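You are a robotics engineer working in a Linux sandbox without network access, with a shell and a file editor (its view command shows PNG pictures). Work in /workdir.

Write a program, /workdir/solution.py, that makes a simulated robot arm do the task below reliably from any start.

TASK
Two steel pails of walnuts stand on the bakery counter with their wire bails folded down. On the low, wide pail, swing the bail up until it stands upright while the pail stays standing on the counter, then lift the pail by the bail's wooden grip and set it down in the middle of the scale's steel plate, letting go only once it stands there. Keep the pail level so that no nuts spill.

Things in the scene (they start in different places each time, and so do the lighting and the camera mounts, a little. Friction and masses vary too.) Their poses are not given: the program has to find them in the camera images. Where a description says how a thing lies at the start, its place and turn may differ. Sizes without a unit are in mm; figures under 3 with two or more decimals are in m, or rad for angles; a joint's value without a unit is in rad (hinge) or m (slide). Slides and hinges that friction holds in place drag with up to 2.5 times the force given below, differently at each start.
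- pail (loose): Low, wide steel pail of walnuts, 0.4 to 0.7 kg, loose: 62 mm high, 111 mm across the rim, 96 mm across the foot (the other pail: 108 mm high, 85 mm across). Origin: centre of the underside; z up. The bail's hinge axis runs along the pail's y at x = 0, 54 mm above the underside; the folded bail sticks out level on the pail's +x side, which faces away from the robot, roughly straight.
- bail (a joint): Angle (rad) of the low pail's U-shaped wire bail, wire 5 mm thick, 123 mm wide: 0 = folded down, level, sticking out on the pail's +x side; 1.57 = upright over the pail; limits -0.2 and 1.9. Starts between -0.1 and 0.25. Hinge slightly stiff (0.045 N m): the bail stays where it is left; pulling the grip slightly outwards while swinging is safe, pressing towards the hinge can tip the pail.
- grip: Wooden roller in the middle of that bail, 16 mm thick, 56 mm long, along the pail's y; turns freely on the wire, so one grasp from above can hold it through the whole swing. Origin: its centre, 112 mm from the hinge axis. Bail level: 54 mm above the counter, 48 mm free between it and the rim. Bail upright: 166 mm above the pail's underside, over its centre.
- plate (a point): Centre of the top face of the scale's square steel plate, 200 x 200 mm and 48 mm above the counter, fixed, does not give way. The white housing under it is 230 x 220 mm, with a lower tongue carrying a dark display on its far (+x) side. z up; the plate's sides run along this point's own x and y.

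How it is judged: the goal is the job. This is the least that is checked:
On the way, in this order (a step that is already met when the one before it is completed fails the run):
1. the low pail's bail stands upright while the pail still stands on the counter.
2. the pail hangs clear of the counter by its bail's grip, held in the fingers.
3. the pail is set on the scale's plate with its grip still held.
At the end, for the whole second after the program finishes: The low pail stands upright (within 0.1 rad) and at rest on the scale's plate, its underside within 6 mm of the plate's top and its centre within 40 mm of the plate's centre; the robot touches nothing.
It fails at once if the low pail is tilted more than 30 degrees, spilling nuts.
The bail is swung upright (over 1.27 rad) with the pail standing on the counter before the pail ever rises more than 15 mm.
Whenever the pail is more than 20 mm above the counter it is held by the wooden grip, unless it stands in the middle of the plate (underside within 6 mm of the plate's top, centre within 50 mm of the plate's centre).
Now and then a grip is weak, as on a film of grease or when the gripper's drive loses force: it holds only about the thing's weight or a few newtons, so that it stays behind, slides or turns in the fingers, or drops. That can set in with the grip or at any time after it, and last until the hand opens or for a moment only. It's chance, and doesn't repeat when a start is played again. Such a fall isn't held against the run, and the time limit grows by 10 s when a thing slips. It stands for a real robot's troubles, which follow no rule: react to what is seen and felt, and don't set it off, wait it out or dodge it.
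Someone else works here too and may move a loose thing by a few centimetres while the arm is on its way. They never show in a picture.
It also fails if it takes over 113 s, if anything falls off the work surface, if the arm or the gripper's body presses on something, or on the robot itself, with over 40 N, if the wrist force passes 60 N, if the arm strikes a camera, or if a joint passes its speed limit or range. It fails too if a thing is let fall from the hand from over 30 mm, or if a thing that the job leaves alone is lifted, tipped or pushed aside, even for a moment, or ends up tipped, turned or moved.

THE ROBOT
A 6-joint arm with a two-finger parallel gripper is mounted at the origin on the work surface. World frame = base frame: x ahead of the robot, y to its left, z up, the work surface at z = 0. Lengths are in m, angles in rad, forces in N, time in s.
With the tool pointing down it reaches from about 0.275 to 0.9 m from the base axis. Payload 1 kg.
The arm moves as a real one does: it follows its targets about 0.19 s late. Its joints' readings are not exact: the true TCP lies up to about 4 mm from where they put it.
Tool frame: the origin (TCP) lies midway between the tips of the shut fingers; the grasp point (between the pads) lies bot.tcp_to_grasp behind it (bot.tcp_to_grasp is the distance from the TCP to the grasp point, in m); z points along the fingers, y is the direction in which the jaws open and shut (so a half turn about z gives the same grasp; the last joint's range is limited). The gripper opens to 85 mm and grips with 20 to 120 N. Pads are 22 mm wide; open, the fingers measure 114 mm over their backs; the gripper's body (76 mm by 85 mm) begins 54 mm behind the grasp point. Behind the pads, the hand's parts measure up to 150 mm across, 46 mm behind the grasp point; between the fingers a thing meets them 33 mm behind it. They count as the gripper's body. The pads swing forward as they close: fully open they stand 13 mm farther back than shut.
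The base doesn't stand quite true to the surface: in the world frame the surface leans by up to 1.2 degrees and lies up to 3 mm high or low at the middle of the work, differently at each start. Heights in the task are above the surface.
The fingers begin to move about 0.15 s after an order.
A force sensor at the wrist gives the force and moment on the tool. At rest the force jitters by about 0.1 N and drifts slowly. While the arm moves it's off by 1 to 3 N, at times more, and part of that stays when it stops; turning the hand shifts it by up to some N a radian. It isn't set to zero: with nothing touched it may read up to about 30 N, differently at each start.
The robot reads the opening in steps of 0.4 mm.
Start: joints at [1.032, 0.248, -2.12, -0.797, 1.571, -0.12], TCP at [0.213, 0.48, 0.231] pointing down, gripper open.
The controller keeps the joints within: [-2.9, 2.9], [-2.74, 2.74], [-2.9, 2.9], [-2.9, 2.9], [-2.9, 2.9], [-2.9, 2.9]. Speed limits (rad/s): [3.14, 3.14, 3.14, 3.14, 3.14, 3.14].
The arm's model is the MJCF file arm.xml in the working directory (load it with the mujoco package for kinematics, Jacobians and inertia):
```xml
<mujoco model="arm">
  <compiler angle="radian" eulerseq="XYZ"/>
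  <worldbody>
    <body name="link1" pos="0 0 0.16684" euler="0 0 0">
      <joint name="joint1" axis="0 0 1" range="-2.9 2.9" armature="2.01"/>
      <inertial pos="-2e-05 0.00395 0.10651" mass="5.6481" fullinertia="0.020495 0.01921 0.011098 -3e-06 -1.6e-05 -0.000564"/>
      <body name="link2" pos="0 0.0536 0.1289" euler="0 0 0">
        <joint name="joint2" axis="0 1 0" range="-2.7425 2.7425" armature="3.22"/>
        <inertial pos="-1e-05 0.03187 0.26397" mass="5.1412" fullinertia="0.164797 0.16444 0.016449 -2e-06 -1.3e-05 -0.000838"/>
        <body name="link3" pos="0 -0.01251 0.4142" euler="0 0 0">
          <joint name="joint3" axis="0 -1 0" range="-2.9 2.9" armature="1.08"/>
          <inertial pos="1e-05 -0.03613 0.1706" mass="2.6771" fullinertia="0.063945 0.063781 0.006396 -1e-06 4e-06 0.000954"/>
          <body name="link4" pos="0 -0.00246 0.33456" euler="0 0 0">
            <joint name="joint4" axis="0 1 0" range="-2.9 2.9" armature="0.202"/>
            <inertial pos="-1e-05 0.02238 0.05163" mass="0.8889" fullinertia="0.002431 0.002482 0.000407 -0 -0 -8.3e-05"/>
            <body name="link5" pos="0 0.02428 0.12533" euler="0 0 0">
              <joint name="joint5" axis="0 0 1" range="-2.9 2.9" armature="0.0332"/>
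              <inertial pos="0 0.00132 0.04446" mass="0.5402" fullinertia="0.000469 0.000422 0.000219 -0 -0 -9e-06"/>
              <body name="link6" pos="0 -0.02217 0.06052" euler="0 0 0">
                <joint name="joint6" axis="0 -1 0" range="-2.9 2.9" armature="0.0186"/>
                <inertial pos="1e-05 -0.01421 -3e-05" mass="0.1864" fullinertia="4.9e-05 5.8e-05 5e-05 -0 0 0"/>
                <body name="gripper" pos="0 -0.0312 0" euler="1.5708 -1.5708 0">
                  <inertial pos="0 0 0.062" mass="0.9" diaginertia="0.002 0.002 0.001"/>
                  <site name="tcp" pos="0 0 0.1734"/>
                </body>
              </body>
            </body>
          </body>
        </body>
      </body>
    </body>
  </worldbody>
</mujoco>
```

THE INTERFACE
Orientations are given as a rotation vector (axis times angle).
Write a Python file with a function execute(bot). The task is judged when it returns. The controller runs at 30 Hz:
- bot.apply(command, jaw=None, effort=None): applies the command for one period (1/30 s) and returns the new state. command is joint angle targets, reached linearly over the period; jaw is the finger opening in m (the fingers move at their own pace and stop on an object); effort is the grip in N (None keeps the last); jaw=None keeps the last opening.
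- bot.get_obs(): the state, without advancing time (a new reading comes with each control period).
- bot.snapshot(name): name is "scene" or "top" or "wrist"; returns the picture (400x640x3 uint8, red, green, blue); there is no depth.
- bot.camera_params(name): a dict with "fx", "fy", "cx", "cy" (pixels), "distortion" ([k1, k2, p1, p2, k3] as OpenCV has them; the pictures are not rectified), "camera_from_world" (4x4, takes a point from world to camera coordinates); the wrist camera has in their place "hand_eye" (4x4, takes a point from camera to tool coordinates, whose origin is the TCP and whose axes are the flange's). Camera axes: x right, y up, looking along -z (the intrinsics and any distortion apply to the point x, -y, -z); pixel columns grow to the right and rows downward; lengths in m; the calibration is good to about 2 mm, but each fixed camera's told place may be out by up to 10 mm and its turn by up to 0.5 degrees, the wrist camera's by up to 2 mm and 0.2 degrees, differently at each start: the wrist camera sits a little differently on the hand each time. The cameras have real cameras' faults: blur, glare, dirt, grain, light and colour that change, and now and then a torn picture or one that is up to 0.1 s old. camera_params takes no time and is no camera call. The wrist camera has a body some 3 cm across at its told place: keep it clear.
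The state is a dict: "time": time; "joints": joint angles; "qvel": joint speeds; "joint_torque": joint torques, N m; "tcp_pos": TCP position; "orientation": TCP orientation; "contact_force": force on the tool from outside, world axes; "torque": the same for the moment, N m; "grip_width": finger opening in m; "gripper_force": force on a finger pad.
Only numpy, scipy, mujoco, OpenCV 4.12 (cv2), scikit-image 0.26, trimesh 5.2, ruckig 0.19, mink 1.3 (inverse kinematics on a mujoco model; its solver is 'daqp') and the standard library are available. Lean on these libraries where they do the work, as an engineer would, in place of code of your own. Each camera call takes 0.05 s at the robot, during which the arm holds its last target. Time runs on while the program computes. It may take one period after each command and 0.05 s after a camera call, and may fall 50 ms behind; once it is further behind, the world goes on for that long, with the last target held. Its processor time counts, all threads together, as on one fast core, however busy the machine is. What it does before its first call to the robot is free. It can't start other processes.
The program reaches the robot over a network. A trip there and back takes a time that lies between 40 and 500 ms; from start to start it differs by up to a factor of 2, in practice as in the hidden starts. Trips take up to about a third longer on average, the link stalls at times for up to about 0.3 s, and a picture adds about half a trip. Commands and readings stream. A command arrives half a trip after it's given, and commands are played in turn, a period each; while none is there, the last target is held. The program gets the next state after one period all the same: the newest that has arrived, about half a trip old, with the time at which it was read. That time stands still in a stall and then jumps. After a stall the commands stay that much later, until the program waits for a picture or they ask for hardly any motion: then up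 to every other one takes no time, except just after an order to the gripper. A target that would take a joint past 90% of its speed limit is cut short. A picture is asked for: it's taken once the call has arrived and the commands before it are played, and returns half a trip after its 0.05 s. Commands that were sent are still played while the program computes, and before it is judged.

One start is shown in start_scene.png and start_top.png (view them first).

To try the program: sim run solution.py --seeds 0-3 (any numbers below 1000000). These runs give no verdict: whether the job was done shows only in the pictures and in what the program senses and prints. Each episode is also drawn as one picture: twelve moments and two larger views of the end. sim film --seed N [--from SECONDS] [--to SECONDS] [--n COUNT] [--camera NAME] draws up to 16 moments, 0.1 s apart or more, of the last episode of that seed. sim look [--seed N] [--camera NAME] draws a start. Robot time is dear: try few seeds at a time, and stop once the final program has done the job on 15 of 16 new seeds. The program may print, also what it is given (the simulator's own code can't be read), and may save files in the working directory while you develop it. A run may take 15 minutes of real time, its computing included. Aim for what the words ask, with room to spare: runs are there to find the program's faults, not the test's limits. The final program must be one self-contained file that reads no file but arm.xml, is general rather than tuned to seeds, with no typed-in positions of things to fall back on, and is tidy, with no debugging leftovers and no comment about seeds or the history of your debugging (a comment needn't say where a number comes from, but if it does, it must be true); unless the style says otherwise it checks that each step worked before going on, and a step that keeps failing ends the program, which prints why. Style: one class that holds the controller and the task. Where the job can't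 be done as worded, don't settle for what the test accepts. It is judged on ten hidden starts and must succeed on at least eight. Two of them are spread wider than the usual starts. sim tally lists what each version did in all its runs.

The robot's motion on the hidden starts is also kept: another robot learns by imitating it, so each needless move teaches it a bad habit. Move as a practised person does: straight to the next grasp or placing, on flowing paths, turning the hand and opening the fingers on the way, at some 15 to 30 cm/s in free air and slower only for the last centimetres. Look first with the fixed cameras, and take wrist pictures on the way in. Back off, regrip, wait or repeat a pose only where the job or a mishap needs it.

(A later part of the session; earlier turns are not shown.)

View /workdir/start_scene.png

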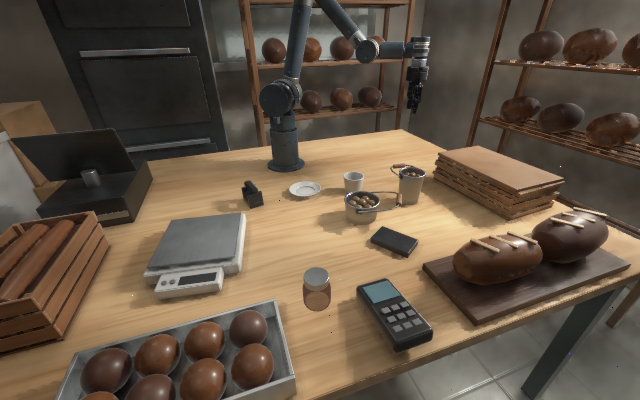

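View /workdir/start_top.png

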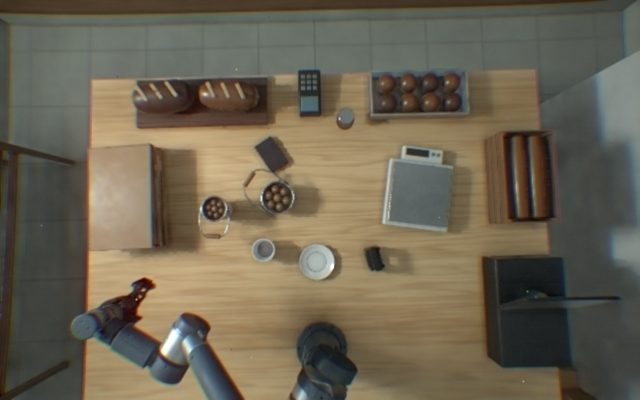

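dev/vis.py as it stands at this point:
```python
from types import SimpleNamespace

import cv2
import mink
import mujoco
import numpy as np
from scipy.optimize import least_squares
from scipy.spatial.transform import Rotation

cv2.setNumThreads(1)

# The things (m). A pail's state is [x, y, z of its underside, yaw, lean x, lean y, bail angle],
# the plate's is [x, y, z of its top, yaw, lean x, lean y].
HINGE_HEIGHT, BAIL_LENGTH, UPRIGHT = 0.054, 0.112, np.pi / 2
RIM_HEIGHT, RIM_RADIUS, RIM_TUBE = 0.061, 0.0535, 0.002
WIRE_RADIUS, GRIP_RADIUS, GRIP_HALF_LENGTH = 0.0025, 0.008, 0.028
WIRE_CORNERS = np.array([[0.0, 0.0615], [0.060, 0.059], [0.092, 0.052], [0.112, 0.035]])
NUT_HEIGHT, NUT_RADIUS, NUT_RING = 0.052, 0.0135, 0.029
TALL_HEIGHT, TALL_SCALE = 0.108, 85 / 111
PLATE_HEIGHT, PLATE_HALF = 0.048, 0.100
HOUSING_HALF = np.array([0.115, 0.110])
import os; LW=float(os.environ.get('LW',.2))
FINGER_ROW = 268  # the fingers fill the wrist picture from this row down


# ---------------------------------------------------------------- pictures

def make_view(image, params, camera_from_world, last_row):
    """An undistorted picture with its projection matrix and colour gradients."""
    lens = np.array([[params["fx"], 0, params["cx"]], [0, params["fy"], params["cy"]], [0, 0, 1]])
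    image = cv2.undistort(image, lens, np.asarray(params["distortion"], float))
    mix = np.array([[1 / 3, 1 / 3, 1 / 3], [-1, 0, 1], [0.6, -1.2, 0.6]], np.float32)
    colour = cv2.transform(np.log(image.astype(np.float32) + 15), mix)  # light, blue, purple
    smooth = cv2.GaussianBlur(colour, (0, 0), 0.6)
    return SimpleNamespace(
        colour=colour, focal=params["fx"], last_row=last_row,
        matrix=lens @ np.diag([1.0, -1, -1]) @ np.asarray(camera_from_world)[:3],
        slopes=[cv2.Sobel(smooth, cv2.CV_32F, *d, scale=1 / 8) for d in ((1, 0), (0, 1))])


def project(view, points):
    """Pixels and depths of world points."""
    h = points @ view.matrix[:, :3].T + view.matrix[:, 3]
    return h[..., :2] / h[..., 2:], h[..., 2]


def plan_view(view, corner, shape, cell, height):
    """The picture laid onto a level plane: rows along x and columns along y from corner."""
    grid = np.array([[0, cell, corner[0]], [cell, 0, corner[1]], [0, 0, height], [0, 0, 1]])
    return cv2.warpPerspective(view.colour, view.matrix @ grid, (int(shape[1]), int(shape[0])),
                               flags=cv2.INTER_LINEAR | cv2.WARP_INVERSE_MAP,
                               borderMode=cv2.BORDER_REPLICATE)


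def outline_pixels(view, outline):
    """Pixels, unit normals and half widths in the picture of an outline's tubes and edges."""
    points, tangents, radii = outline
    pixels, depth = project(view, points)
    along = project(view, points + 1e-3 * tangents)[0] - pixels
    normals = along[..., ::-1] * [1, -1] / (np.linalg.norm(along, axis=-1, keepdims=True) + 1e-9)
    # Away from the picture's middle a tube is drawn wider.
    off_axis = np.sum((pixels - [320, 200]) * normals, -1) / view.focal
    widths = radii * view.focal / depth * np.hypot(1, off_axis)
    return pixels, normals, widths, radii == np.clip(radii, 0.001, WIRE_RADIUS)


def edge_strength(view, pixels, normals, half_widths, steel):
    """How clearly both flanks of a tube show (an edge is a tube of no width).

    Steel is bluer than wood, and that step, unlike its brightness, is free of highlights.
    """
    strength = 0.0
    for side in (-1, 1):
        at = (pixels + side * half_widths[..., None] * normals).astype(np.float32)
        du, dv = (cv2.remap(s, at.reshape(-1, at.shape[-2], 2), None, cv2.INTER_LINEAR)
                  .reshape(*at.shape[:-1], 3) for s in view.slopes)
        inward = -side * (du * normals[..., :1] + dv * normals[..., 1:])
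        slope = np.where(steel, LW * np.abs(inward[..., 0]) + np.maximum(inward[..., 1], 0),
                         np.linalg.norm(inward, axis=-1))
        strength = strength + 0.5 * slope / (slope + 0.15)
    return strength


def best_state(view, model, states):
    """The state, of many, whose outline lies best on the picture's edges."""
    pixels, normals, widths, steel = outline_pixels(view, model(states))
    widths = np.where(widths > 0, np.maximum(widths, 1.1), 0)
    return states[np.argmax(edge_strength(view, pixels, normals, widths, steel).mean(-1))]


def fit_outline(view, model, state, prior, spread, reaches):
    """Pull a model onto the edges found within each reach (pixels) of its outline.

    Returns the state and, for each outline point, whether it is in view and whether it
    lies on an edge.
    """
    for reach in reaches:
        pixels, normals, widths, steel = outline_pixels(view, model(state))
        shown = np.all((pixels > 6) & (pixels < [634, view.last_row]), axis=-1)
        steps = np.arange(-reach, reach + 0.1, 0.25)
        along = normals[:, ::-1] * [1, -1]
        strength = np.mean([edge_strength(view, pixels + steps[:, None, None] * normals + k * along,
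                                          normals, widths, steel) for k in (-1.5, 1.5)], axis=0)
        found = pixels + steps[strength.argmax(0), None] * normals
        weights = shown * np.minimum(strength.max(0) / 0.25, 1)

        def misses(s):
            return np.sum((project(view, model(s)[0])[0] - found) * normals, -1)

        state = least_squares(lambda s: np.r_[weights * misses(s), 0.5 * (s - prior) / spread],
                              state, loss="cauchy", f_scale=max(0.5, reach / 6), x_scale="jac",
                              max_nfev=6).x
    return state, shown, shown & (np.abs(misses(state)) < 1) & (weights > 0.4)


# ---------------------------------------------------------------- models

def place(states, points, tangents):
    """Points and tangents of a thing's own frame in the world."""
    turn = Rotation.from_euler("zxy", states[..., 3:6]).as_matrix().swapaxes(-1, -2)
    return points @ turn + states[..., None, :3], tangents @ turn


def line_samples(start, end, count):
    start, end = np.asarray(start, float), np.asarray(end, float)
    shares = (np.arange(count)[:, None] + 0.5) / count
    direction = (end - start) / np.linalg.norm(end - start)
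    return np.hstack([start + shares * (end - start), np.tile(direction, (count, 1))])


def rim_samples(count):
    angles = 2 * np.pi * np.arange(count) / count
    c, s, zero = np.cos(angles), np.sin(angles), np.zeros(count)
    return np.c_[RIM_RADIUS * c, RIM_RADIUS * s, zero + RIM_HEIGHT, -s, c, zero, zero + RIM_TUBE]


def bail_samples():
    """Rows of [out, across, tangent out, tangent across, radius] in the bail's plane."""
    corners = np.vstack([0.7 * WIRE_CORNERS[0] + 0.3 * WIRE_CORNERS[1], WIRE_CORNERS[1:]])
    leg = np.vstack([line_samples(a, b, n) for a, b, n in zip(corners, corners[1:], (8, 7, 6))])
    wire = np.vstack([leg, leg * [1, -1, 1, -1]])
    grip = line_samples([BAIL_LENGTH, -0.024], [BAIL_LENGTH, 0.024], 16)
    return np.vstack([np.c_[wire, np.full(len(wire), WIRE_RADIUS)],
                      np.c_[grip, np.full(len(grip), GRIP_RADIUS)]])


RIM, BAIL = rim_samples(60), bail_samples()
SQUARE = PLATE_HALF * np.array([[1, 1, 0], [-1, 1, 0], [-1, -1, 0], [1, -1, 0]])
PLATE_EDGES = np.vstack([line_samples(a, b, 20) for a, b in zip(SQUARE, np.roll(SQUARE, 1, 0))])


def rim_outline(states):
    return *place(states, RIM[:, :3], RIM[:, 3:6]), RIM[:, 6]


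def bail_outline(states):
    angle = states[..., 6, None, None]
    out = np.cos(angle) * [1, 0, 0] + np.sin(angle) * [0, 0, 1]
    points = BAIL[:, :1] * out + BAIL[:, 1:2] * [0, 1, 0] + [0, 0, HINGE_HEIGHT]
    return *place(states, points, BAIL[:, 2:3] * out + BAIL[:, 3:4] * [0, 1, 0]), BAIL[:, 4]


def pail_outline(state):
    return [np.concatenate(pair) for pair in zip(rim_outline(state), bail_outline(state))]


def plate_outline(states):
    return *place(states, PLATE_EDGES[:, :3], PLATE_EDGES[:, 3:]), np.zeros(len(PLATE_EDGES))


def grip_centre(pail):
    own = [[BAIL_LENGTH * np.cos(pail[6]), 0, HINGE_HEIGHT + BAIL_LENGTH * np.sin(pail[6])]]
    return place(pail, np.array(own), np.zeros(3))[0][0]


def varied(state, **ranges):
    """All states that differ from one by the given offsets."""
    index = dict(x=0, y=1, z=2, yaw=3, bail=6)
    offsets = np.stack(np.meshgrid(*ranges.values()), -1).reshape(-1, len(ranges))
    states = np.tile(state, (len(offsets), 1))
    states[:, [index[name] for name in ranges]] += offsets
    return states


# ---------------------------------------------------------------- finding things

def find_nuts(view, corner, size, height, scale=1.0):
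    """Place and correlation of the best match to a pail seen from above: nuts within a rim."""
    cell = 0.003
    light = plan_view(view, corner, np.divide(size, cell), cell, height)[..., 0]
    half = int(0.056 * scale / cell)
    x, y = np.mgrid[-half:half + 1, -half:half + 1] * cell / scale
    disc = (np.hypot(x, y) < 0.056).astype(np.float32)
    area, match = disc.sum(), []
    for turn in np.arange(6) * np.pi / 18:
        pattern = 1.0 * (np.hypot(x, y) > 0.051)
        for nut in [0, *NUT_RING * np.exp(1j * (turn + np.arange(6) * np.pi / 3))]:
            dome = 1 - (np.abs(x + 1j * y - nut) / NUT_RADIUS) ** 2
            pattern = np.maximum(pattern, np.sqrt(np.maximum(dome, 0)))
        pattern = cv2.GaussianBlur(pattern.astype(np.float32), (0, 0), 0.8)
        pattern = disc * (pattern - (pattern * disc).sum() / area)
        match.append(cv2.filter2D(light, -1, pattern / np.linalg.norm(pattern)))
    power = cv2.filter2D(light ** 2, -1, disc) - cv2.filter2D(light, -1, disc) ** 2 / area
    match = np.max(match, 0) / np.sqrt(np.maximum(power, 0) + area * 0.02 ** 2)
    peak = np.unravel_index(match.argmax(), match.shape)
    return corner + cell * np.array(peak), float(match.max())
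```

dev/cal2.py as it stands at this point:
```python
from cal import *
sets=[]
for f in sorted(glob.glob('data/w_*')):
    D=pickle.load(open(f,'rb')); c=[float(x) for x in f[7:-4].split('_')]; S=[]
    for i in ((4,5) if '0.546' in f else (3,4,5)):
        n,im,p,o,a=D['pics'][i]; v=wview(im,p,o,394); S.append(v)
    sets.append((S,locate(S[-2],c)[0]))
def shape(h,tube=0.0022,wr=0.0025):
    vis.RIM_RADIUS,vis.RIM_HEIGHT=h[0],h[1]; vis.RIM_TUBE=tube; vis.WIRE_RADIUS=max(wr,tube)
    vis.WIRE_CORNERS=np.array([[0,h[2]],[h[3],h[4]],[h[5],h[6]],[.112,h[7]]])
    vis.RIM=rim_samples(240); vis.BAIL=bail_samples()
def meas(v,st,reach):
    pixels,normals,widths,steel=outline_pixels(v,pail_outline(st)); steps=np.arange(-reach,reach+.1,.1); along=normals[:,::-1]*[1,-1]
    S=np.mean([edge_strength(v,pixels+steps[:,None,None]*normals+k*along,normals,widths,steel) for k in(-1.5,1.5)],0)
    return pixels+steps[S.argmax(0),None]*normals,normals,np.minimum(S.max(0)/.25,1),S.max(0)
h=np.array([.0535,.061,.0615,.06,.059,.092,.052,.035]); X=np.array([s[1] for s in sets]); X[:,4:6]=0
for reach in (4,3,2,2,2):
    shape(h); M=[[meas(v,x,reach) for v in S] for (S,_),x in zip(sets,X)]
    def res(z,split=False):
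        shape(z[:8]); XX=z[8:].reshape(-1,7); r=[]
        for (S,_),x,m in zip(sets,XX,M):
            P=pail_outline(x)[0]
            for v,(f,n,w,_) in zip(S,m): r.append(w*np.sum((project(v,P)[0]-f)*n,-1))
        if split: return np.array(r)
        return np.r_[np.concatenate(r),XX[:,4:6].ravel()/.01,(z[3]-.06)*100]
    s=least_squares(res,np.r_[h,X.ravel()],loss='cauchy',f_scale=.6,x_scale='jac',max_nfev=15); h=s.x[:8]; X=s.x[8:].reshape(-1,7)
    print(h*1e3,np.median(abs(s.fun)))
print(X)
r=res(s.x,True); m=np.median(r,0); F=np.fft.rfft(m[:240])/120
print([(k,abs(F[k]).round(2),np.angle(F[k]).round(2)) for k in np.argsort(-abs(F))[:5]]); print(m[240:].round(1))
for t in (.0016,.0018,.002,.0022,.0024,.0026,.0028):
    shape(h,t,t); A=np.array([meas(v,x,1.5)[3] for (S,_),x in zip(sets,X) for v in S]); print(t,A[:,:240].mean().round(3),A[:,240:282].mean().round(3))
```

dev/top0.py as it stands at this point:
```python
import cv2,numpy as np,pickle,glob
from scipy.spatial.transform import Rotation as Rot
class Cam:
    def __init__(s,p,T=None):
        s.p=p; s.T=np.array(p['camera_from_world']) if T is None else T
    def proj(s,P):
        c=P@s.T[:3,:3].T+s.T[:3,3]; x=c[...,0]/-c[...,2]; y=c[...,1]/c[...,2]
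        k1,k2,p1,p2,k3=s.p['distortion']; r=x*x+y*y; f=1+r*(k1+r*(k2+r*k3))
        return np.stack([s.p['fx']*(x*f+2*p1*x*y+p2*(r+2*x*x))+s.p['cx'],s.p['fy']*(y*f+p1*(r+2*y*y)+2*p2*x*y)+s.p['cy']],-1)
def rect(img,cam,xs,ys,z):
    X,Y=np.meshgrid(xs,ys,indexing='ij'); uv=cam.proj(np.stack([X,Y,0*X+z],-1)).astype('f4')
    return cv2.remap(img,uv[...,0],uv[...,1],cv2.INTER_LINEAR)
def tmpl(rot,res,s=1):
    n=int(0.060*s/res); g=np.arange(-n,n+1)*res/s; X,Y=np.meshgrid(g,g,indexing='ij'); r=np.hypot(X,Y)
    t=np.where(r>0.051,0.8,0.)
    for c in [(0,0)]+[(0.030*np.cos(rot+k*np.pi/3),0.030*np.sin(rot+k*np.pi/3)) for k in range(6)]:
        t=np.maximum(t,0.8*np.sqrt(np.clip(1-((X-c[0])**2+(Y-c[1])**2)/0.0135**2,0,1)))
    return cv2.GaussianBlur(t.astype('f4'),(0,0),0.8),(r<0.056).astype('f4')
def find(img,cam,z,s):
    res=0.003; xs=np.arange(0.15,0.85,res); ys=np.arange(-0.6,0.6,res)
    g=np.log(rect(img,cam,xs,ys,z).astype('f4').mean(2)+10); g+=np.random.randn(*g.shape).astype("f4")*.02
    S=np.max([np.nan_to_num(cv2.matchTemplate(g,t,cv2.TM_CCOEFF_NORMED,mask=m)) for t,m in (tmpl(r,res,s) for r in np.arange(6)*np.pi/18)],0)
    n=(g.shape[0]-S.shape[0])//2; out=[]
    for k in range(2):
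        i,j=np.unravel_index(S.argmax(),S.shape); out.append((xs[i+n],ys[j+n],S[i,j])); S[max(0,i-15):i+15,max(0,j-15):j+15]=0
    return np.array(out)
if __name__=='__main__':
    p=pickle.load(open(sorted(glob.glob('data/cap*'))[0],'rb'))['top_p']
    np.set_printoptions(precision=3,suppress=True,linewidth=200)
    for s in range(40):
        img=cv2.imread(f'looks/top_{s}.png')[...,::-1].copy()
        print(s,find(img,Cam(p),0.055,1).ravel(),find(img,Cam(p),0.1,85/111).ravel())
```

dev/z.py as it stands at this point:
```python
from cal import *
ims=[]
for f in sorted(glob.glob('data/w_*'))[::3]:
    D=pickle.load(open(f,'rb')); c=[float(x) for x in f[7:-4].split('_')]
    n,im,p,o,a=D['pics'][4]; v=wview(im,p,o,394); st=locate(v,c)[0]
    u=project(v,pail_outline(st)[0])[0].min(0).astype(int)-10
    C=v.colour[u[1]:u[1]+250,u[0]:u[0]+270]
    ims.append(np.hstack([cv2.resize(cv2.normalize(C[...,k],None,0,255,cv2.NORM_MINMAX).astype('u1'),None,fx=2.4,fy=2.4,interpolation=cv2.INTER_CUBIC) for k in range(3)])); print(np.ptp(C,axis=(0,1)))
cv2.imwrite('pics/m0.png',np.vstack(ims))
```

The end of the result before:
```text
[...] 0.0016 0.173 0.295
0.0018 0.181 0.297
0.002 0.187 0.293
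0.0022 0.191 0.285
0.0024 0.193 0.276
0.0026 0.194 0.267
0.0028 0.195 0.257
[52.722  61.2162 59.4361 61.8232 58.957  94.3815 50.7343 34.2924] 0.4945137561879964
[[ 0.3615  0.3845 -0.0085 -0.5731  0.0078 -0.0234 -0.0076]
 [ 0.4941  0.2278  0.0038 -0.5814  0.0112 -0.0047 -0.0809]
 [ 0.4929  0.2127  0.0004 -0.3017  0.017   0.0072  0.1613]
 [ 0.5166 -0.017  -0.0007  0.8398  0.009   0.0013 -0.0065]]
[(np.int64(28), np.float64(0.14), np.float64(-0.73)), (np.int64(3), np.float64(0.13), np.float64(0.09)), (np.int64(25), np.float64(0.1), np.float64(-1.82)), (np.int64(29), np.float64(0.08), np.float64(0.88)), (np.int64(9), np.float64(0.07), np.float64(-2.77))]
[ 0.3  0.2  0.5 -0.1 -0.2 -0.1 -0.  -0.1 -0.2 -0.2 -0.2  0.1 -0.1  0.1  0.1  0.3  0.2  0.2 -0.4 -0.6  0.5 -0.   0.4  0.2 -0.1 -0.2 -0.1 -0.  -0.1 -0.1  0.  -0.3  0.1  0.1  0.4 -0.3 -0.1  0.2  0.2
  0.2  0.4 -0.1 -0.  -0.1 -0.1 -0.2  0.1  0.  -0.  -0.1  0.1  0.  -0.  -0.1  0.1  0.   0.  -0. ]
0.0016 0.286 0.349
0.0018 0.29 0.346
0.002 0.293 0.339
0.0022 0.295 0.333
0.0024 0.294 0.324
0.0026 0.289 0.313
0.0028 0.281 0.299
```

```bash
cd /workdir; python - <<'E'
s=open('dev/vis.py').read()
a=s.index('    colour = cv2.transform'); b=s.index('    return SimpleNamespace')
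s=s[:a]+'''    colour = cv2.transform(np.log(image.astype(np.float32) + 15), mix)
    smooth = cv2.GaussianBlur(cv2.transform((image.astype(np.float32) / 255) ** GA, mix), (0, 0), 0.6)
    exposure = GA * cv2.blur(smooth[..., 0], (31, 31))[..., None] + 0.02
'''+s[b:]
s=s.replace("scale=1 / 8) for","scale=1 / 8) / exposure for").replace("import os; ","import os; GA=float(os.environ.get('GA',1)); ")
open('dev/vis.py','w').write(s)
s=open('dev/cal2.py').read().replace("print([(k","0 and print([(k").replace("; print(m[240:].round(1))","")+'''
shape(h); vis.RIM=rim_samples(60)
for (S,_),x in zip(sets,X):
    for v in S:
        pr=x.copy(); pr[4:6]=0; st=fit_outline(v,pail_outline,x,pr,SP,(3,2,2))[0]; print(st,grip_centre(st)[2]-st[2]-.054)
'''
s=s.replace("(.0016,.0018,.002,.0022,.0024,.0026,.0028)","(.002,.0025)");open('dev/cal2.py','w').write(s)
E
for g in 1 2.2; do for l in 0.1; do echo $g $l; GA=$g LW=$l python dev/cal2.py | tail -n +5; done; done
```

```text
1 0.1
[53.2356 61.3523 59.7279 61.9652 59.6805 94.0136 51.4463 34.6841] 0.46782421301216526
[[ 0.3609  0.3858 -0.0088 -0.5787  0.032  -0.0138  0.0195]
 [ 0.4934  0.2286  0.003  -0.5829  0.0309  0.0079 -0.0572]
 [ 0.4934  0.2142  0.001  -0.3072  0.0316 -0.0004  0.1546]
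 [ 0.5159 -0.0163 -0.0016  0.832   0.0247  0.0058 -0.0331]]
0.002 0.256 0.318
0.0025 0.251 0.322
[ 0.3613  0.3827 -0.0106 -0.5735  0.0005 -0.0228  0.0038] 0.0025260474665122004
[ 0.3605  0.3846 -0.0102 -0.5758  0.0151 -0.0033  0.0244] 0.0021211811577061465
[ 0.3604  0.3853 -0.0096 -0.5651  0.0218 -0.0174  0.0221] 0.0027989677706318494
[ 0.4926  0.2288  0.0035 -0.5987  0.0399  0.0147 -0.0611] -0.01075181843531093
[ 0.4943  0.2288  0.0031 -0.5905  0.0322  0.0043 -0.0642] -0.009606471944812033
[ 0.4942  0.2289  0.0039 -0.5849  0.0278 -0.004  -0.0692] -0.009107353152239539
[ 0.4934  0.2138 -0.     -0.3031  0.0419 -0.002   0.1682] 0.017517679120792558
[ 0.4935  0.2138  0.0007 -0.3032  0.0269 -0.006   0.1533] 0.016822729245875655
[ 0.4939  0.2143  0.0015 -0.3026  0.0258 -0.0047  0.1503] 0.01638898871762471
[ 0.5164 -0.0168 -0.0024  0.8312  0.025   0.0034 -0.0618] -0.00512527857684289
[ 0.515  -0.0175 -0.0027  0.8399  0.0062  0.0053 -0.0363] -0.003946185609596302
2.2 0.1
[53.3962 62.121  58.5376 61.3135 59.2986 94.0431 50.8806 34.2589] 0.5553978579411237
[[ 0.3593  0.3854 -0.0096 -0.5748  0.0201  0.0153  0.047 ]
 [ 0.4919  0.229   0.0027 -0.578   0.0339  0.0347 -0.0245]
 [ 0.4928  0.2132  0.0006 -0.3122  0.0098  0.0132  0.1602]
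 [ 0.516  -0.0153 -0.0018  0.8283  0.0372  0.0075 -0.0141]]
0.002 0.256 0.301
0.0025 0.24 0.33
[ 0.3607  0.3822 -0.0093 -0.5716 -0.0198 -0.0112 -0.003 ] 0.0019034674047330724
[ 0.3602  0.3837 -0.0097 -0.5687 -0.0044  0.0021  0.0154] 0.0017911216471509714
[ 0.3582  0.3854 -0.0105 -0.5655  0.0197  0.0272  0.0679] 0.00381690370479474
[ 0.4919  0.229   0.0027 -0.578   0.0339  0.0347 -0.0245] -0.008126866701333717
[ 0.4941  0.2279  0.0033 -0.5849  0.0146  0.0103 -0.072 ] -0.009914605194588644
[ 0.4937  0.2279  0.0042 -0.5842  0.009   0.0101 -0.076 ] -0.010006044848290527
[ 0.4944  0.2125 -0.0005 -0.309   0.0142 -0.0157  0.1469] 0.01755055467075891
[ 0.4926  0.213   0.0004 -0.3066  0.0086  0.0124  0.1631] 0.01659263984618297
[ 0.493   0.2136  0.0008 -0.306   0.0103  0.0135  0.1679] 0.016944458876311998
[ 0.5165 -0.0162 -0.0031  0.832   0.0335  0.0012 -0.0212] 0.00027085621212193794
[ 0.5153 -0.0176 -0.0016  0.8382 -0.0003  0.0128 -0.0034] -0.0013780939810843981
```

```bash
cd /workdir; cat > solution.py <<'E'
"""Swing the low pail's bail upright, carry the pail by its grip and set it on the scale.

The top camera finds the pails and the scale roughly. On the way in, the wrist camera measures
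the pail, and later the plate, by fitting their outlines to the edges in the picture.

States are arrays. A pail: [x, y, z of its underside, yaw, lean x, lean y, bail angle].
The plate: [x, y, z of its top, yaw, lean x, lean y]. The hand: [x, y, z of the TCP, yaw,
lean x, lean y], pointing straight down when it has no lean.
"""
from types import SimpleNamespace

import cv2
import mink
import mujoco
import numpy as np
from scipy.optimize import least_squares
from scipy.spatial.transform import Rotation

cv2.setNumThreads(1)

# The things (m). The shapes of rim, wire and nuts are measured from wrist pictures.
HINGE_HEIGHT, BAIL_LENGTH, UPRIGHT = 0.054, 0.112, np.pi / 2
RIM_HEIGHT, RIM_RADIUS, RIM_TUBE = 0.0613, 0.0532, 0.0022
WIRE_RADIUS, GRIP_RADIUS = 0.0025, 0.008
WIRE_CORNERS = np.array([[0.0, 0.0597], [0.062, 0.0596], [0.094, 0.0514], [0.112, 0.0347]])
NUT_HEIGHT, NUT_RADIUS, NUT_RING = 0.052, 0.0135, 0.029
TALL_NUT_HEIGHT, TALL_SCALE = 0.098, 85 / 111
PLATE_HEIGHT, PLATE_HALF, HOUSING_HALF = 0.048, 0.100, 0.112

# The robot and how it moves (m, s, N).
PERIOD, ARM_LAG = 1 / 30, 0.2
REACH_CORNER, REACH_SIZE = np.array([0.2, -0.65]), np.array([0.65, 1.3])
FREE_SPEED, NEAR_SPEED, TOUCH_SPEED, TURN_SPEED, SWING_SPEED = 0.26, 0.10, 0.012, 1.2, 1.15
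SWAY_PERIOD = 0.74  # of the pail hanging from its grip
JAW_OPEN, GRIP_EFFORT, GRIP_DEPTH = 0.052, 60.0, 0.002
LOW_CARRY, HIGH_CARRY, TALL_BERTH, HOVER_GAP = 0.095, 0.160, 0.16, 0.040
FORCE_LIMIT = 22.0
ATTEMPTS = 5
DOWN = np.diag([1.0, -1.0, -1.0])


# ---------------------------------------------------------------- pictures

def make_view(image, params, camera_from_world):
    """An undistorted picture with its projection matrix and its colour gradients."""
    lens = np.array([[params["fx"], 0, params["cx"]], [0, params["fy"], params["cy"]], [0, 0, 1]])
    image = cv2.undistort(image, lens, np.asarray(params["distortion"], float)).astype(np.float32)
    mix = np.array([[1 / 3, 1 / 3, 1 / 3], [-1, 0, 1], [0.6, -1.2, 0.6]])  # light, blue, purple
    smooth = cv2.GaussianBlur(cv2.transform(image, mix), (0, 0), 0.6)
    exposure = cv2.blur(smooth[..., 0], (31, 31))[..., None] + 5
    return SimpleNamespace(
        colour=cv2.transform(np.log(image + 15), mix), focal=params["fx"],
        matrix=lens @ np.diag([1.0, -1.0, -1.0]) @ np.asarray(camera_from_world)[:3],
        slopes=[cv2.Sobel(smooth, cv2.CV_32F, *order, scale=1 / 8) / exposure
                for order in ((1, 0), (0, 1))])


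def project(view, points):
    """Pixels and depths of world points."""
    h = points @ view.matrix[:, :3].T + view.matrix[:, 3]
    return h[..., :2] / h[..., 2:], h[..., 2]


def plan_view(view, corner, size, cell, height):
    """The picture laid onto a level plane: rows along x and columns along y, from corner."""
    grid = np.array([[0, cell, corner[0]], [cell, 0, corner[1]], [0, 0, height], [0, 0, 1]])
    return cv2.warpPerspective(
        view.colour, view.matrix @ grid, (int(size[1] / cell), int(size[0] / cell)),
        flags=cv2.INTER_LINEAR | cv2.WARP_INVERSE_MAP, borderMode=cv2.BORDER_REPLICATE)


def best_match(image, patterns):
    """Index, cell and correlation of the (pattern, mask) that matches an image best."""
    image, scores = image - image.mean(), []
    for pattern, mask in patterns:
        mask, area = mask.astype(np.float32), float(mask.sum())
        pattern = cv2.GaussianBlur(pattern.astype(np.float32), (0, 0), 0.8)
        pattern = mask * (pattern - (pattern * mask).sum() / area)
        power = cv2.filter2D(image ** 2, -1, mask) - cv2.filter2D(image, -1, mask) ** 2 / area
        scores.append(cv2.filter2D(image, -1, pattern / np.linalg.norm(pattern))
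                      / np.sqrt(np.maximum(power, 0) + area * 0.02 ** 2))
    index, *cell = np.unravel_index(np.argmax(scores), np.shape(scores))
    return index, np.array(cell), float(np.max(scores))


def outline_pixels(view, outline):
    """Pixels, unit normals and half widths of an outline in a picture, and what is wire."""
    points, tangents, radii = outline
    pixels, depth = project(view, points)
    along = project(view, points + 1e-3 * tangents)[0] - pixels
    normals = along[..., ::-1] * [1, -1] / (np.linalg.norm(along, axis=-1, keepdims=True) + 1e-9)
    off_axis = np.sum((pixels - [320, 200]) * normals, -1) / view.focal
    widths = np.maximum(radii * view.focal / depth * np.hypot(1, off_axis), 1.1) * (radii > 0)
    return pixels, normals, widths, (radii > 0) & (radii <= WIRE_RADIUS)


def edge_strength(view, pixels, normals, widths, wire):
    """How clearly, from 0 to 1, the flanks of a tube show (an edge is a tube of no width).

    Steel wire is bluer than wood, and that step, unlike its brightness, has no highlights.
    """
    strength = 0.0
    for side in (-1, 1):
        at = (pixels + side * widths[..., None] * normals).astype(np.float32)
        du, dv = (cv2.remap(slope, at.reshape(-1, at.shape[-2], 2), None, cv2.INTER_LINEAR)
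                  .reshape(*at.shape[:-1], 3) for slope in view.slopes)
        inward = -side * (du * normals[..., :1] + dv * normals[..., 1:])
        step = np.where(wire, 0.12 * np.abs(inward[..., 0]) + np.maximum(inward[..., 1], 0),
                        np.linalg.norm(inward, axis=-1))
        strength = strength + 0.5 * step / (step + 0.1)
    return strength


def search_outline(view, model, state, **offsets):
    """Of all states at the given offsets from one, that whose outline lies best on edges."""
    index = dict(x=0, y=1, z=2, yaw=3, bail=6)
    grid = np.stack(np.meshgrid(*offsets.values()), -1).reshape(-1, len(offsets))
    states = np.tile(state, (len(grid), 1))
    states[:, [index[name] for name in offsets]] += grid
    return states[np.argmax(edge_strength(view, *outline_pixels(view, model(states))).mean(-1))]


def fit_outline(view, model, state, spread, reaches):
    """Pull a model onto the edges found within each reach (pixels) of its outline in turn.

    spread is how far each entry is expected to be from the state given. Returns the fitted
    state and, for each point of the outline, whether it lies on an edge.
    """
    prior = state
    for reach in reaches:
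        pixels, normals, widths, wire = outline_pixels(view, model(state))
        steps = np.linspace(-reach, reach, 25)
        across, along = steps[:, None, None] * normals, normals[:, ::-1] * [1, -1]
        strength = np.mean([edge_strength(view, pixels + across + k * along, normals, widths, wire)
                            for k in (-1.5, 1.5)], axis=0)
        found = pixels + steps[strength.argmax(0), None] * normals
        shown = np.all((pixels > 8) & (pixels < [632, 392]), axis=-1)
        weights = shown * np.minimum(strength.max(0) / 0.25, 1)

        def misses(s):
            return np.sum((project(view, model(s)[0])[0] - found) * normals, -1)

        # The prior is spread over many small residuals so that the robust loss keeps it.
        state = least_squares(
            lambda s: np.r_[weights * misses(s), np.tile(0.2 * (s - prior) / spread, 25)], state,
            loss="cauchy", f_scale=max(0.6, reach / 5), x_scale="jac", max_nfev=5).x
    return state, (np.abs(misses(state)) < 1.1) & (weights > 0.4)


# ---------------------------------------------------------------- shapes

def turn_of(states):
    return Rotation.from_euler("zxy", states[..., 3:6]).as_matrix()


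def in_world(states, points, tangents):
    turn = turn_of(states).swapaxes(-1, -2)
    return points @ turn + states[..., None, :3], tangents @ turn


def line_samples(start, end, count):
    """Rows of [point, tangent] along a straight line."""
    step = np.subtract(end, start)
    points = start + (np.arange(count)[:, None] + 0.5) / count * step
    return np.hstack([points, np.tile(step / np.linalg.norm(step), (count, 1))])


def rim_samples():
    """Rows of [point, tangent] round the low pail's rim."""
    angles = np.linspace(0, 2 * np.pi, 60, endpoint=False)
    c, s, zero = np.cos(angles), np.sin(angles), np.zeros_like(angles)
    return np.c_[RIM_RADIUS * c, RIM_RADIUS * s, zero + RIM_HEIGHT, -s, c, zero]


def bail_samples():
    """Rows of [point, tangent, radius] in the bail's plane, without what the rim may hide."""
    corners = np.vstack([0.7 * WIRE_CORNERS[0] + 0.3 * WIRE_CORNERS[1], WIRE_CORNERS[1:]])
    leg = np.vstack([line_samples(a, b, n) for a, b, n in zip(corners, corners[1:], (8, 7, 6))])
    wire = np.vstack([leg, leg * [1, -1, 1, -1]])
    grip = line_samples([BAIL_LENGTH, -0.024], [BAIL_LENGTH, 0.024], 16)
    return np.vstack([np.c_[wire, np.full(len(wire), WIRE_RADIUS)],
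                      np.c_[grip, np.full(len(grip), GRIP_RADIUS)]])


def plate_samples():
    """Rows of [point, tangent] along the plate's four edges."""
    corners = PLATE_HALF * np.array([[1, 1, 0], [-1, 1, 0], [-1, -1, 0], [1, -1, 0]])
    return np.vstack([line_samples(a, b, 20) for a, b in zip(corners, np.roll(corners, 1, 0))])


RIM, BAIL, PLATE = rim_samples(), bail_samples(), plate_samples()


def rim_outline(pails):
    return *in_world(pails, RIM[:, :3], RIM[:, 3:]), np.full(len(RIM), RIM_TUBE)


def bail_outline(pails):
    angle = pails[..., 6, None, None]
    out = np.cos(angle) * [1, 0, 0] + np.sin(angle) * [0, 0, 1]
    points = BAIL[:, :1] * out + BAIL[:, 1:2] * [0, 1, 0] + [0, 0, HINGE_HEIGHT]
    return *in_world(pails, points, BAIL[:, 2:3] * out + BAIL[:, 3:4] * [0, 1, 0]), BAIL[:, 4]


def pail_outline(pail):
    return [np.concatenate(pair) for pair in zip(rim_outline(pail), bail_outline(pail))]


def plate_outline(plates):
    return *in_world(plates, PLATE[:, :3], PLATE[:, 3:]), np.zeros(len(PLATE))


def grip_centre(pail, angle=None):
    """Where the grip is, or would be with the bail at another angle."""
    angle = pail[6] if angle is None else angle
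    own = [BAIL_LENGTH * np.cos(angle), 0, HINGE_HEIGHT + BAIL_LENGTH * np.sin(angle)]
    return pail[:3] + turn_of(pail) @ own


# ---------------------------------------------------------------- finding things

def find_nuts(view, corner, size, height, scale=1.0):
    """Place and correlation of the best match to a pail from above: seven nuts within a rim."""
    cell = 0.003
    half = int(0.056 * scale / cell)
    x, y = np.mgrid[-half:half + 1, -half:half + 1] * cell / scale
    patterns = []
    for turn in np.arange(6) * np.pi / 18:
        pattern = 1.0 * (np.hypot(x, y) > 0.051)
        for nut in [0, *NUT_RING * np.exp(1j * (turn + np.arange(6) * np.pi / 3))]:
            dome = 1 - (np.abs(x + 1j * y - nut) / NUT_RADIUS) ** 2
            pattern = np.maximum(pattern, np.sqrt(np.maximum(dome, 0)))
        patterns.append((pattern, np.hypot(x, y) < 0.056))
    _, at, score = best_match(plan_view(view, corner, size, cell, height)[..., 0], patterns)
    return corner + cell * at, score


def survey_pail(view):
    """The low pail, roughly, from the top camera, or None."""
    place, score = find_nuts(view, REACH_CORNER, REACH_SIZE, NUT_HEIGHT)
    if score < 0.42:
        return None
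    shifts = [-0.002, 0, 0.002]
    return search_outline(view, bail_outline, np.r_[place, 0, 0, 0, 0, 0.07],
                          x=shifts, y=shifts, yaw=np.arange(-1.5, 1.5, 0.025))


def survey_tall_pail(view):
    """Where the other pail stands, from the top camera, or None."""
    place, score = find_nuts(view, REACH_CORNER, REACH_SIZE, TALL_NUT_HEIGHT, TALL_SCALE)
    return place if score > 0.45 else None


def survey_plate(view):
    """The plate, roughly, from the top camera, or None: a grey square amid bare wood."""
    cell, yaws = 0.006, np.arange(-7, 9) * np.pi / 32
    x, y = np.mgrid[-34:35, -34:35] * cell
    patterns = []
    for yaw in yaws:
        own = (x + 1j * y) * np.exp(-1j * yaw)
        out = np.maximum(np.abs(own.real), np.abs(own.imag))
        patterns.append((0.4 * (out < PLATE_HALF) + 0.6 * (out < HOUSING_HALF), out < 0.14))
    blue = plan_view(view, REACH_CORNER, REACH_SIZE, cell, PLATE_HEIGHT)[..., 1]
    index, at, score = best_match(blue, patterns)
    if score < 0.55:
        return None
    return np.r_[REACH_CORNER + cell * at, PLATE_HEIGHT, yaws[index], 0, 0]


def measure_pail(view, guess, reach, bails):
    """The standing pail from a wrist picture, within reach of a guess, or None."""
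    place, score = find_nuts(view, guess[:2] - reach, (2 * reach, 2 * reach), guess[2] + NUT_HEIGHT)
    shifts = np.arange(-0.008, 0.0081, 0.002)
    pail = np.r_[place, guess[2:4], 0, 0, 0]
    pail = search_outline(view, rim_outline, pail, x=shifts, y=shifts, z=2 * shifts[::2])
    spread = np.array([1, 1, 1, 1, 0.005, 0.005, 1])
    pail = fit_outline(view, rim_outline, pail, spread, (4, 2))[0]
    pail = search_outline(view, bail_outline, pail, yaw=np.arange(-1.2, 1.2, 0.025), bail=bails)
    pail[4:6] = 0
    pail, on_edge = fit_outline(view, pail_outline, pail, spread, (6, 3, 2))
    rim, bail = on_edge[:len(RIM)].mean(), on_edge[len(RIM):].mean()
    print("DBG pail", pail, score, rim, bail)
    return pail if score > 0.35 and min(rim, bail) > 0.5 else None


def measure_plate(view, guess):
    """The plate from a wrist picture, near a guess, or None."""
    shifts = np.arange(-0.030, 0.031, 0.002)
    plate = search_outline(view, plate_outline, guess, x=shifts, y=shifts, yaw=[-0.05, 0, 0.05])
    plate, on_edge = fit_outline(view, plate_outline, plate,
                                 np.array([1, 1, 1, 1, 0.01, 0.01]), (6, 3, 2))
    print("DBG plate", plate, on_edge.reshape(4, -1).mean(1))
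    return plate if on_edge.mean() > 0.4 else None
E
cat > dev/t_top.py <<'E'
import sys,pickle,glob,time; sys.path.insert(0,'.')
import solution as S
from solution import *
np.set_printoptions(precision=4,suppress=True,linewidth=200)
def draw(im,p,v,outs,k=2):
    K=np.array([[p["fx"], 0, p["cx"]], [0, p["fy"], p["cy"]], [0, 0, 1]])
    im=cv2.resize(cv2.undistort(im,K,p['distortion'])[...,::-1],None,fx=k,fy=k,interpolation=cv2.INTER_CUBIC)
    for out in outs:
      px,n,w,_=outline_pixels(v,out)
      for i in range(len(px)):
        for s in(-1,1):
            cv2.circle(im,tuple(np.round(((px[i]+s*w[i]*n[i]+.5)*k-.5)*16).astype(int).tolist()),10,(0,255,0),-1,cv2.LINE_AA,4)
    return im
if __name__=='__main__':
  p=pickle.load(open(sorted(glob.glob('data/cap*'))[0],'rb'))['top_p']; ims=[]
  bm=S.best_match; sc=[]
  def b(*a):
    r=bm(*a); sc.append(round(r[2],2)); return r
  S.best_match=b
  for s in range(int(sys.argv[1]),int(sys.argv[2])):
    im=cv2.imread(f'looks/top_{s}.png')[...,::-1].copy(); t=time.process_time(); sc.clear()
    v=make_view(im,p,p['camera_from_world']); a=survey_pail(v); b_=survey_tall_pail(v); c=survey_plate(v)
    print(s,a[[0,1,3]],b_,c[[0,1,3]],sc,round(time.process_time()-t,2))
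    ims.append(draw(im,p,v,[[x[::2] for x in bail_outline(a)],plate_outline(c)],1)[110:280,150:520])
  cv2.imwrite('pics/m0.png',np.vstack([np.hstack(ims[i*5:i*5+5]) for i in range(len(ims)//5)]))
E
python dev/t_top.py 0 40
```

View /workdir/pics/m0.png

```text
0 [ 0.499  0.257 -0.675] [0.53  0.046] [ 0.506  -0.314   0.1963] [0.73, 0.6, 0.88] 0.18
1 [ 0.432 -0.097  0.45 ] [0.476 0.358] [ 0.494  -0.374  -0.0982] [0.79, 0.55, 0.85] 0.18
2 [ 0.479  0.383 -0.5  ] [0.47  0.013] [ 0.506  -0.254  -0.0982] [0.85, 0.66, 0.89] 0.18
3 [ 0.494 -0.088  0.175] [0.476 0.274] [ 0.494  -0.302  -0.0982] [0.79, 0.63, 0.89] 0.17
4 [ 0.495  0.223 -0.5  ] [ 0.485 -0.041] [ 0.542  -0.368  -0.0982] [0.78, 0.56, 0.9] 0.17
5 [ 0.417  0.343 -0.025] [0.44  0.073] [ 0.572 -0.206  0.   ] [0.73, 0.68, 0.9] 0.17
6 [ 0.565  0.275 -0.45 ] [ 0.536 -0.002] [ 0.518  -0.248  -0.2945] [0.77, 0.59, 0.89] 0.18
7 [ 0.451  0.11  -0.1  ] [0.521 0.328] [ 0.482  -0.26   -0.1963] [0.84, 0.67, 0.88] 0.17
8 [0.371 0.332 0.3  ] [ 0.506 -0.02 ] [ 0.536  -0.362  -0.1963] [0.84, 0.59, 0.92] 0.18
9 [0.528 0.005 0.85 ] [0.425 0.283] [ 0.554  -0.32    0.0982] [0.79, 0.59, 0.89] 0.18
10 [ 0.498  0.209 -0.6  ] [ 0.464 -0.011] [ 0.542 -0.266  0.   ] [0.84, 0.64, 0.91] 0.18
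11 [ 0.361  0.383 -0.625] [0.434 0.022] [ 0.494  -0.242   0.0982] [0.57, 0.52, 0.88] 0.18
12 [ 0.437  0.236 -0.65 ] [0.488 0.061] [ 0.566  -0.272  -0.1963] [0.75, 0.54, 0.89] 0.18
13 [ 0.516  0.252 -0.35 ] [0.455 0.076] [ 0.476 -0.422  0.   ] [0.75, 0.59, 0.87] 0.18
14 [0.577 0.083 0.225] [0.488 0.28 ] [ 0.434 -0.362  0.   ] [0.84, 0.65, 0.87] 0.18
15 [ 0.465  0.312 -0.675] [ 0.443 -0.026] [ 0.512 -0.416  0.   ] [0.76, 0.59, 0.88] 0.18
16 [0.555 0.05  0.1  ] [0.431 0.253] [ 0.554  -0.314  -0.1963] [0.75, 0.59, 0.89] 0.18
17 [ 0.544  0.251 -0.075] [ 0.401 -0.044] [ 0.32   -0.386  -0.2945] [0.8, 0.73, 0.8] 0.18
18 [ 0.453  0.069 -0.75 ] [0.509 0.328] [ 0.506  -0.29    0.1963] [0.76, 0.58, 0.91] 0.18
19 [ 0.532  0.037 -0.9  ] [0.455 0.346] [ 0.53   -0.38   -0.0982] [0.79, 0.63, 0.88] 0.18
20 [ 0.522 -0.074 -0.025] [0.464 0.301] [ 0.482  -0.254  -0.0982] [0.7, 0.6, 0.87] 0.18
21 [ 0.522  0.293 -1.   ] [0.473 0.076] [ 0.434  -0.218   0.1963] [0.88, 0.76, 0.87] 0.18
22 [ 0.5   -0.072  0.3  ] [0.461 0.289] [ 0.554 -0.278  0.   ] [0.61, 0.54, 0.89] 0.17
23 [ 0.566  0.293 -0.425] [0.503 0.073] [ 0.416  -0.206  -0.2945] [0.78, 0.61, 0.9] 0.18
24 [ 0.459 -0.074  0.15 ] [0.464 0.316] [ 0.416  -0.41    0.1963] [0.77, 0.61, 0.86] 0.17
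25 [ 0.426  0.219 -0.25 ] [ 0.47  -0.011] [ 0.2  -0.65  0.  ] [0.76, 0.58, 0.93] 0.17
26 [ 0.507  0.272 -0.   ] [0.461 0.031] [ 0.404  -0.368   0.1963] [0.84, 0.68, 0.87] 0.17
27 [ 0.478  0.055 -0.625] [0.476 0.289] [ 0.512  -0.266   0.0982] [0.77, 0.57, 0.91] 0.17
28 [ 0.415  0.395 -0.25 ] [ 0.41 -0.02] [ 0.434  -0.332   0.0982] [0.75, 0.55, 0.88] 0.17
29 [0.434 0.017 0.025] [0.485 0.307] [ 0.572 -0.284  0.   ] [0.78, 0.57, 0.89] 0.17
30 [0.338 0.422 0.05 ] [0.467 0.043] [ 0.536  -0.38    0.1963] [0.73, 0.62, 0.87] 0.17
31 [ 0.453 -0.005 -0.225] [0.446 0.34 ] [ 0.512  -0.284  -0.2945] [0.73, 0.63, 0.87] 0.17
32 [ 0.376  0.392 -0.275] [0.458 0.031] [ 0.2  -0.65  0.  ] [0.8, 0.72, 0.96] 0.17
33 [ 0.577  0.044 -0.225] [0.458 0.295] [ 0.554  -0.29   -0.2945] [0.81, 0.71, 0.85] 0.17
34 [0.433 0.453 1.225] [0.476 0.025] [ 0.5    -0.272   0.0982] [0.79, 0.6, 0.89] 0.17
35 [ 0.504 -0.118  0.5  ] [0.431 0.34 ] [ 0.554  -0.392   0.1963] [0.8, 0.68, 0.87] 0.17
36 [ 0.411  0.305 -0.35 ] [0.503 0.07 ] [ 0.368 -0.362  0.   ] [0.8, 0.72, 0.87] 0.17
37 [0.352 0.215 0.1  ] [ 0.461 -0.026] [ 0.458  -0.368  -0.0982] [0.76, 0.61, 0.9] 0.17
38 [0.498 0.365 0.05 ] [ 0.527 -0.065] [ 0.464  -0.422   0.0982] [0.82, 0.59, 0.88] 0.17
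39 [ 0.531 -0.02  -0.025] [0.464 0.295] [ 0.554  -0.272  -0.1963] [0.65, 0.55, 0.87] 0.17
```

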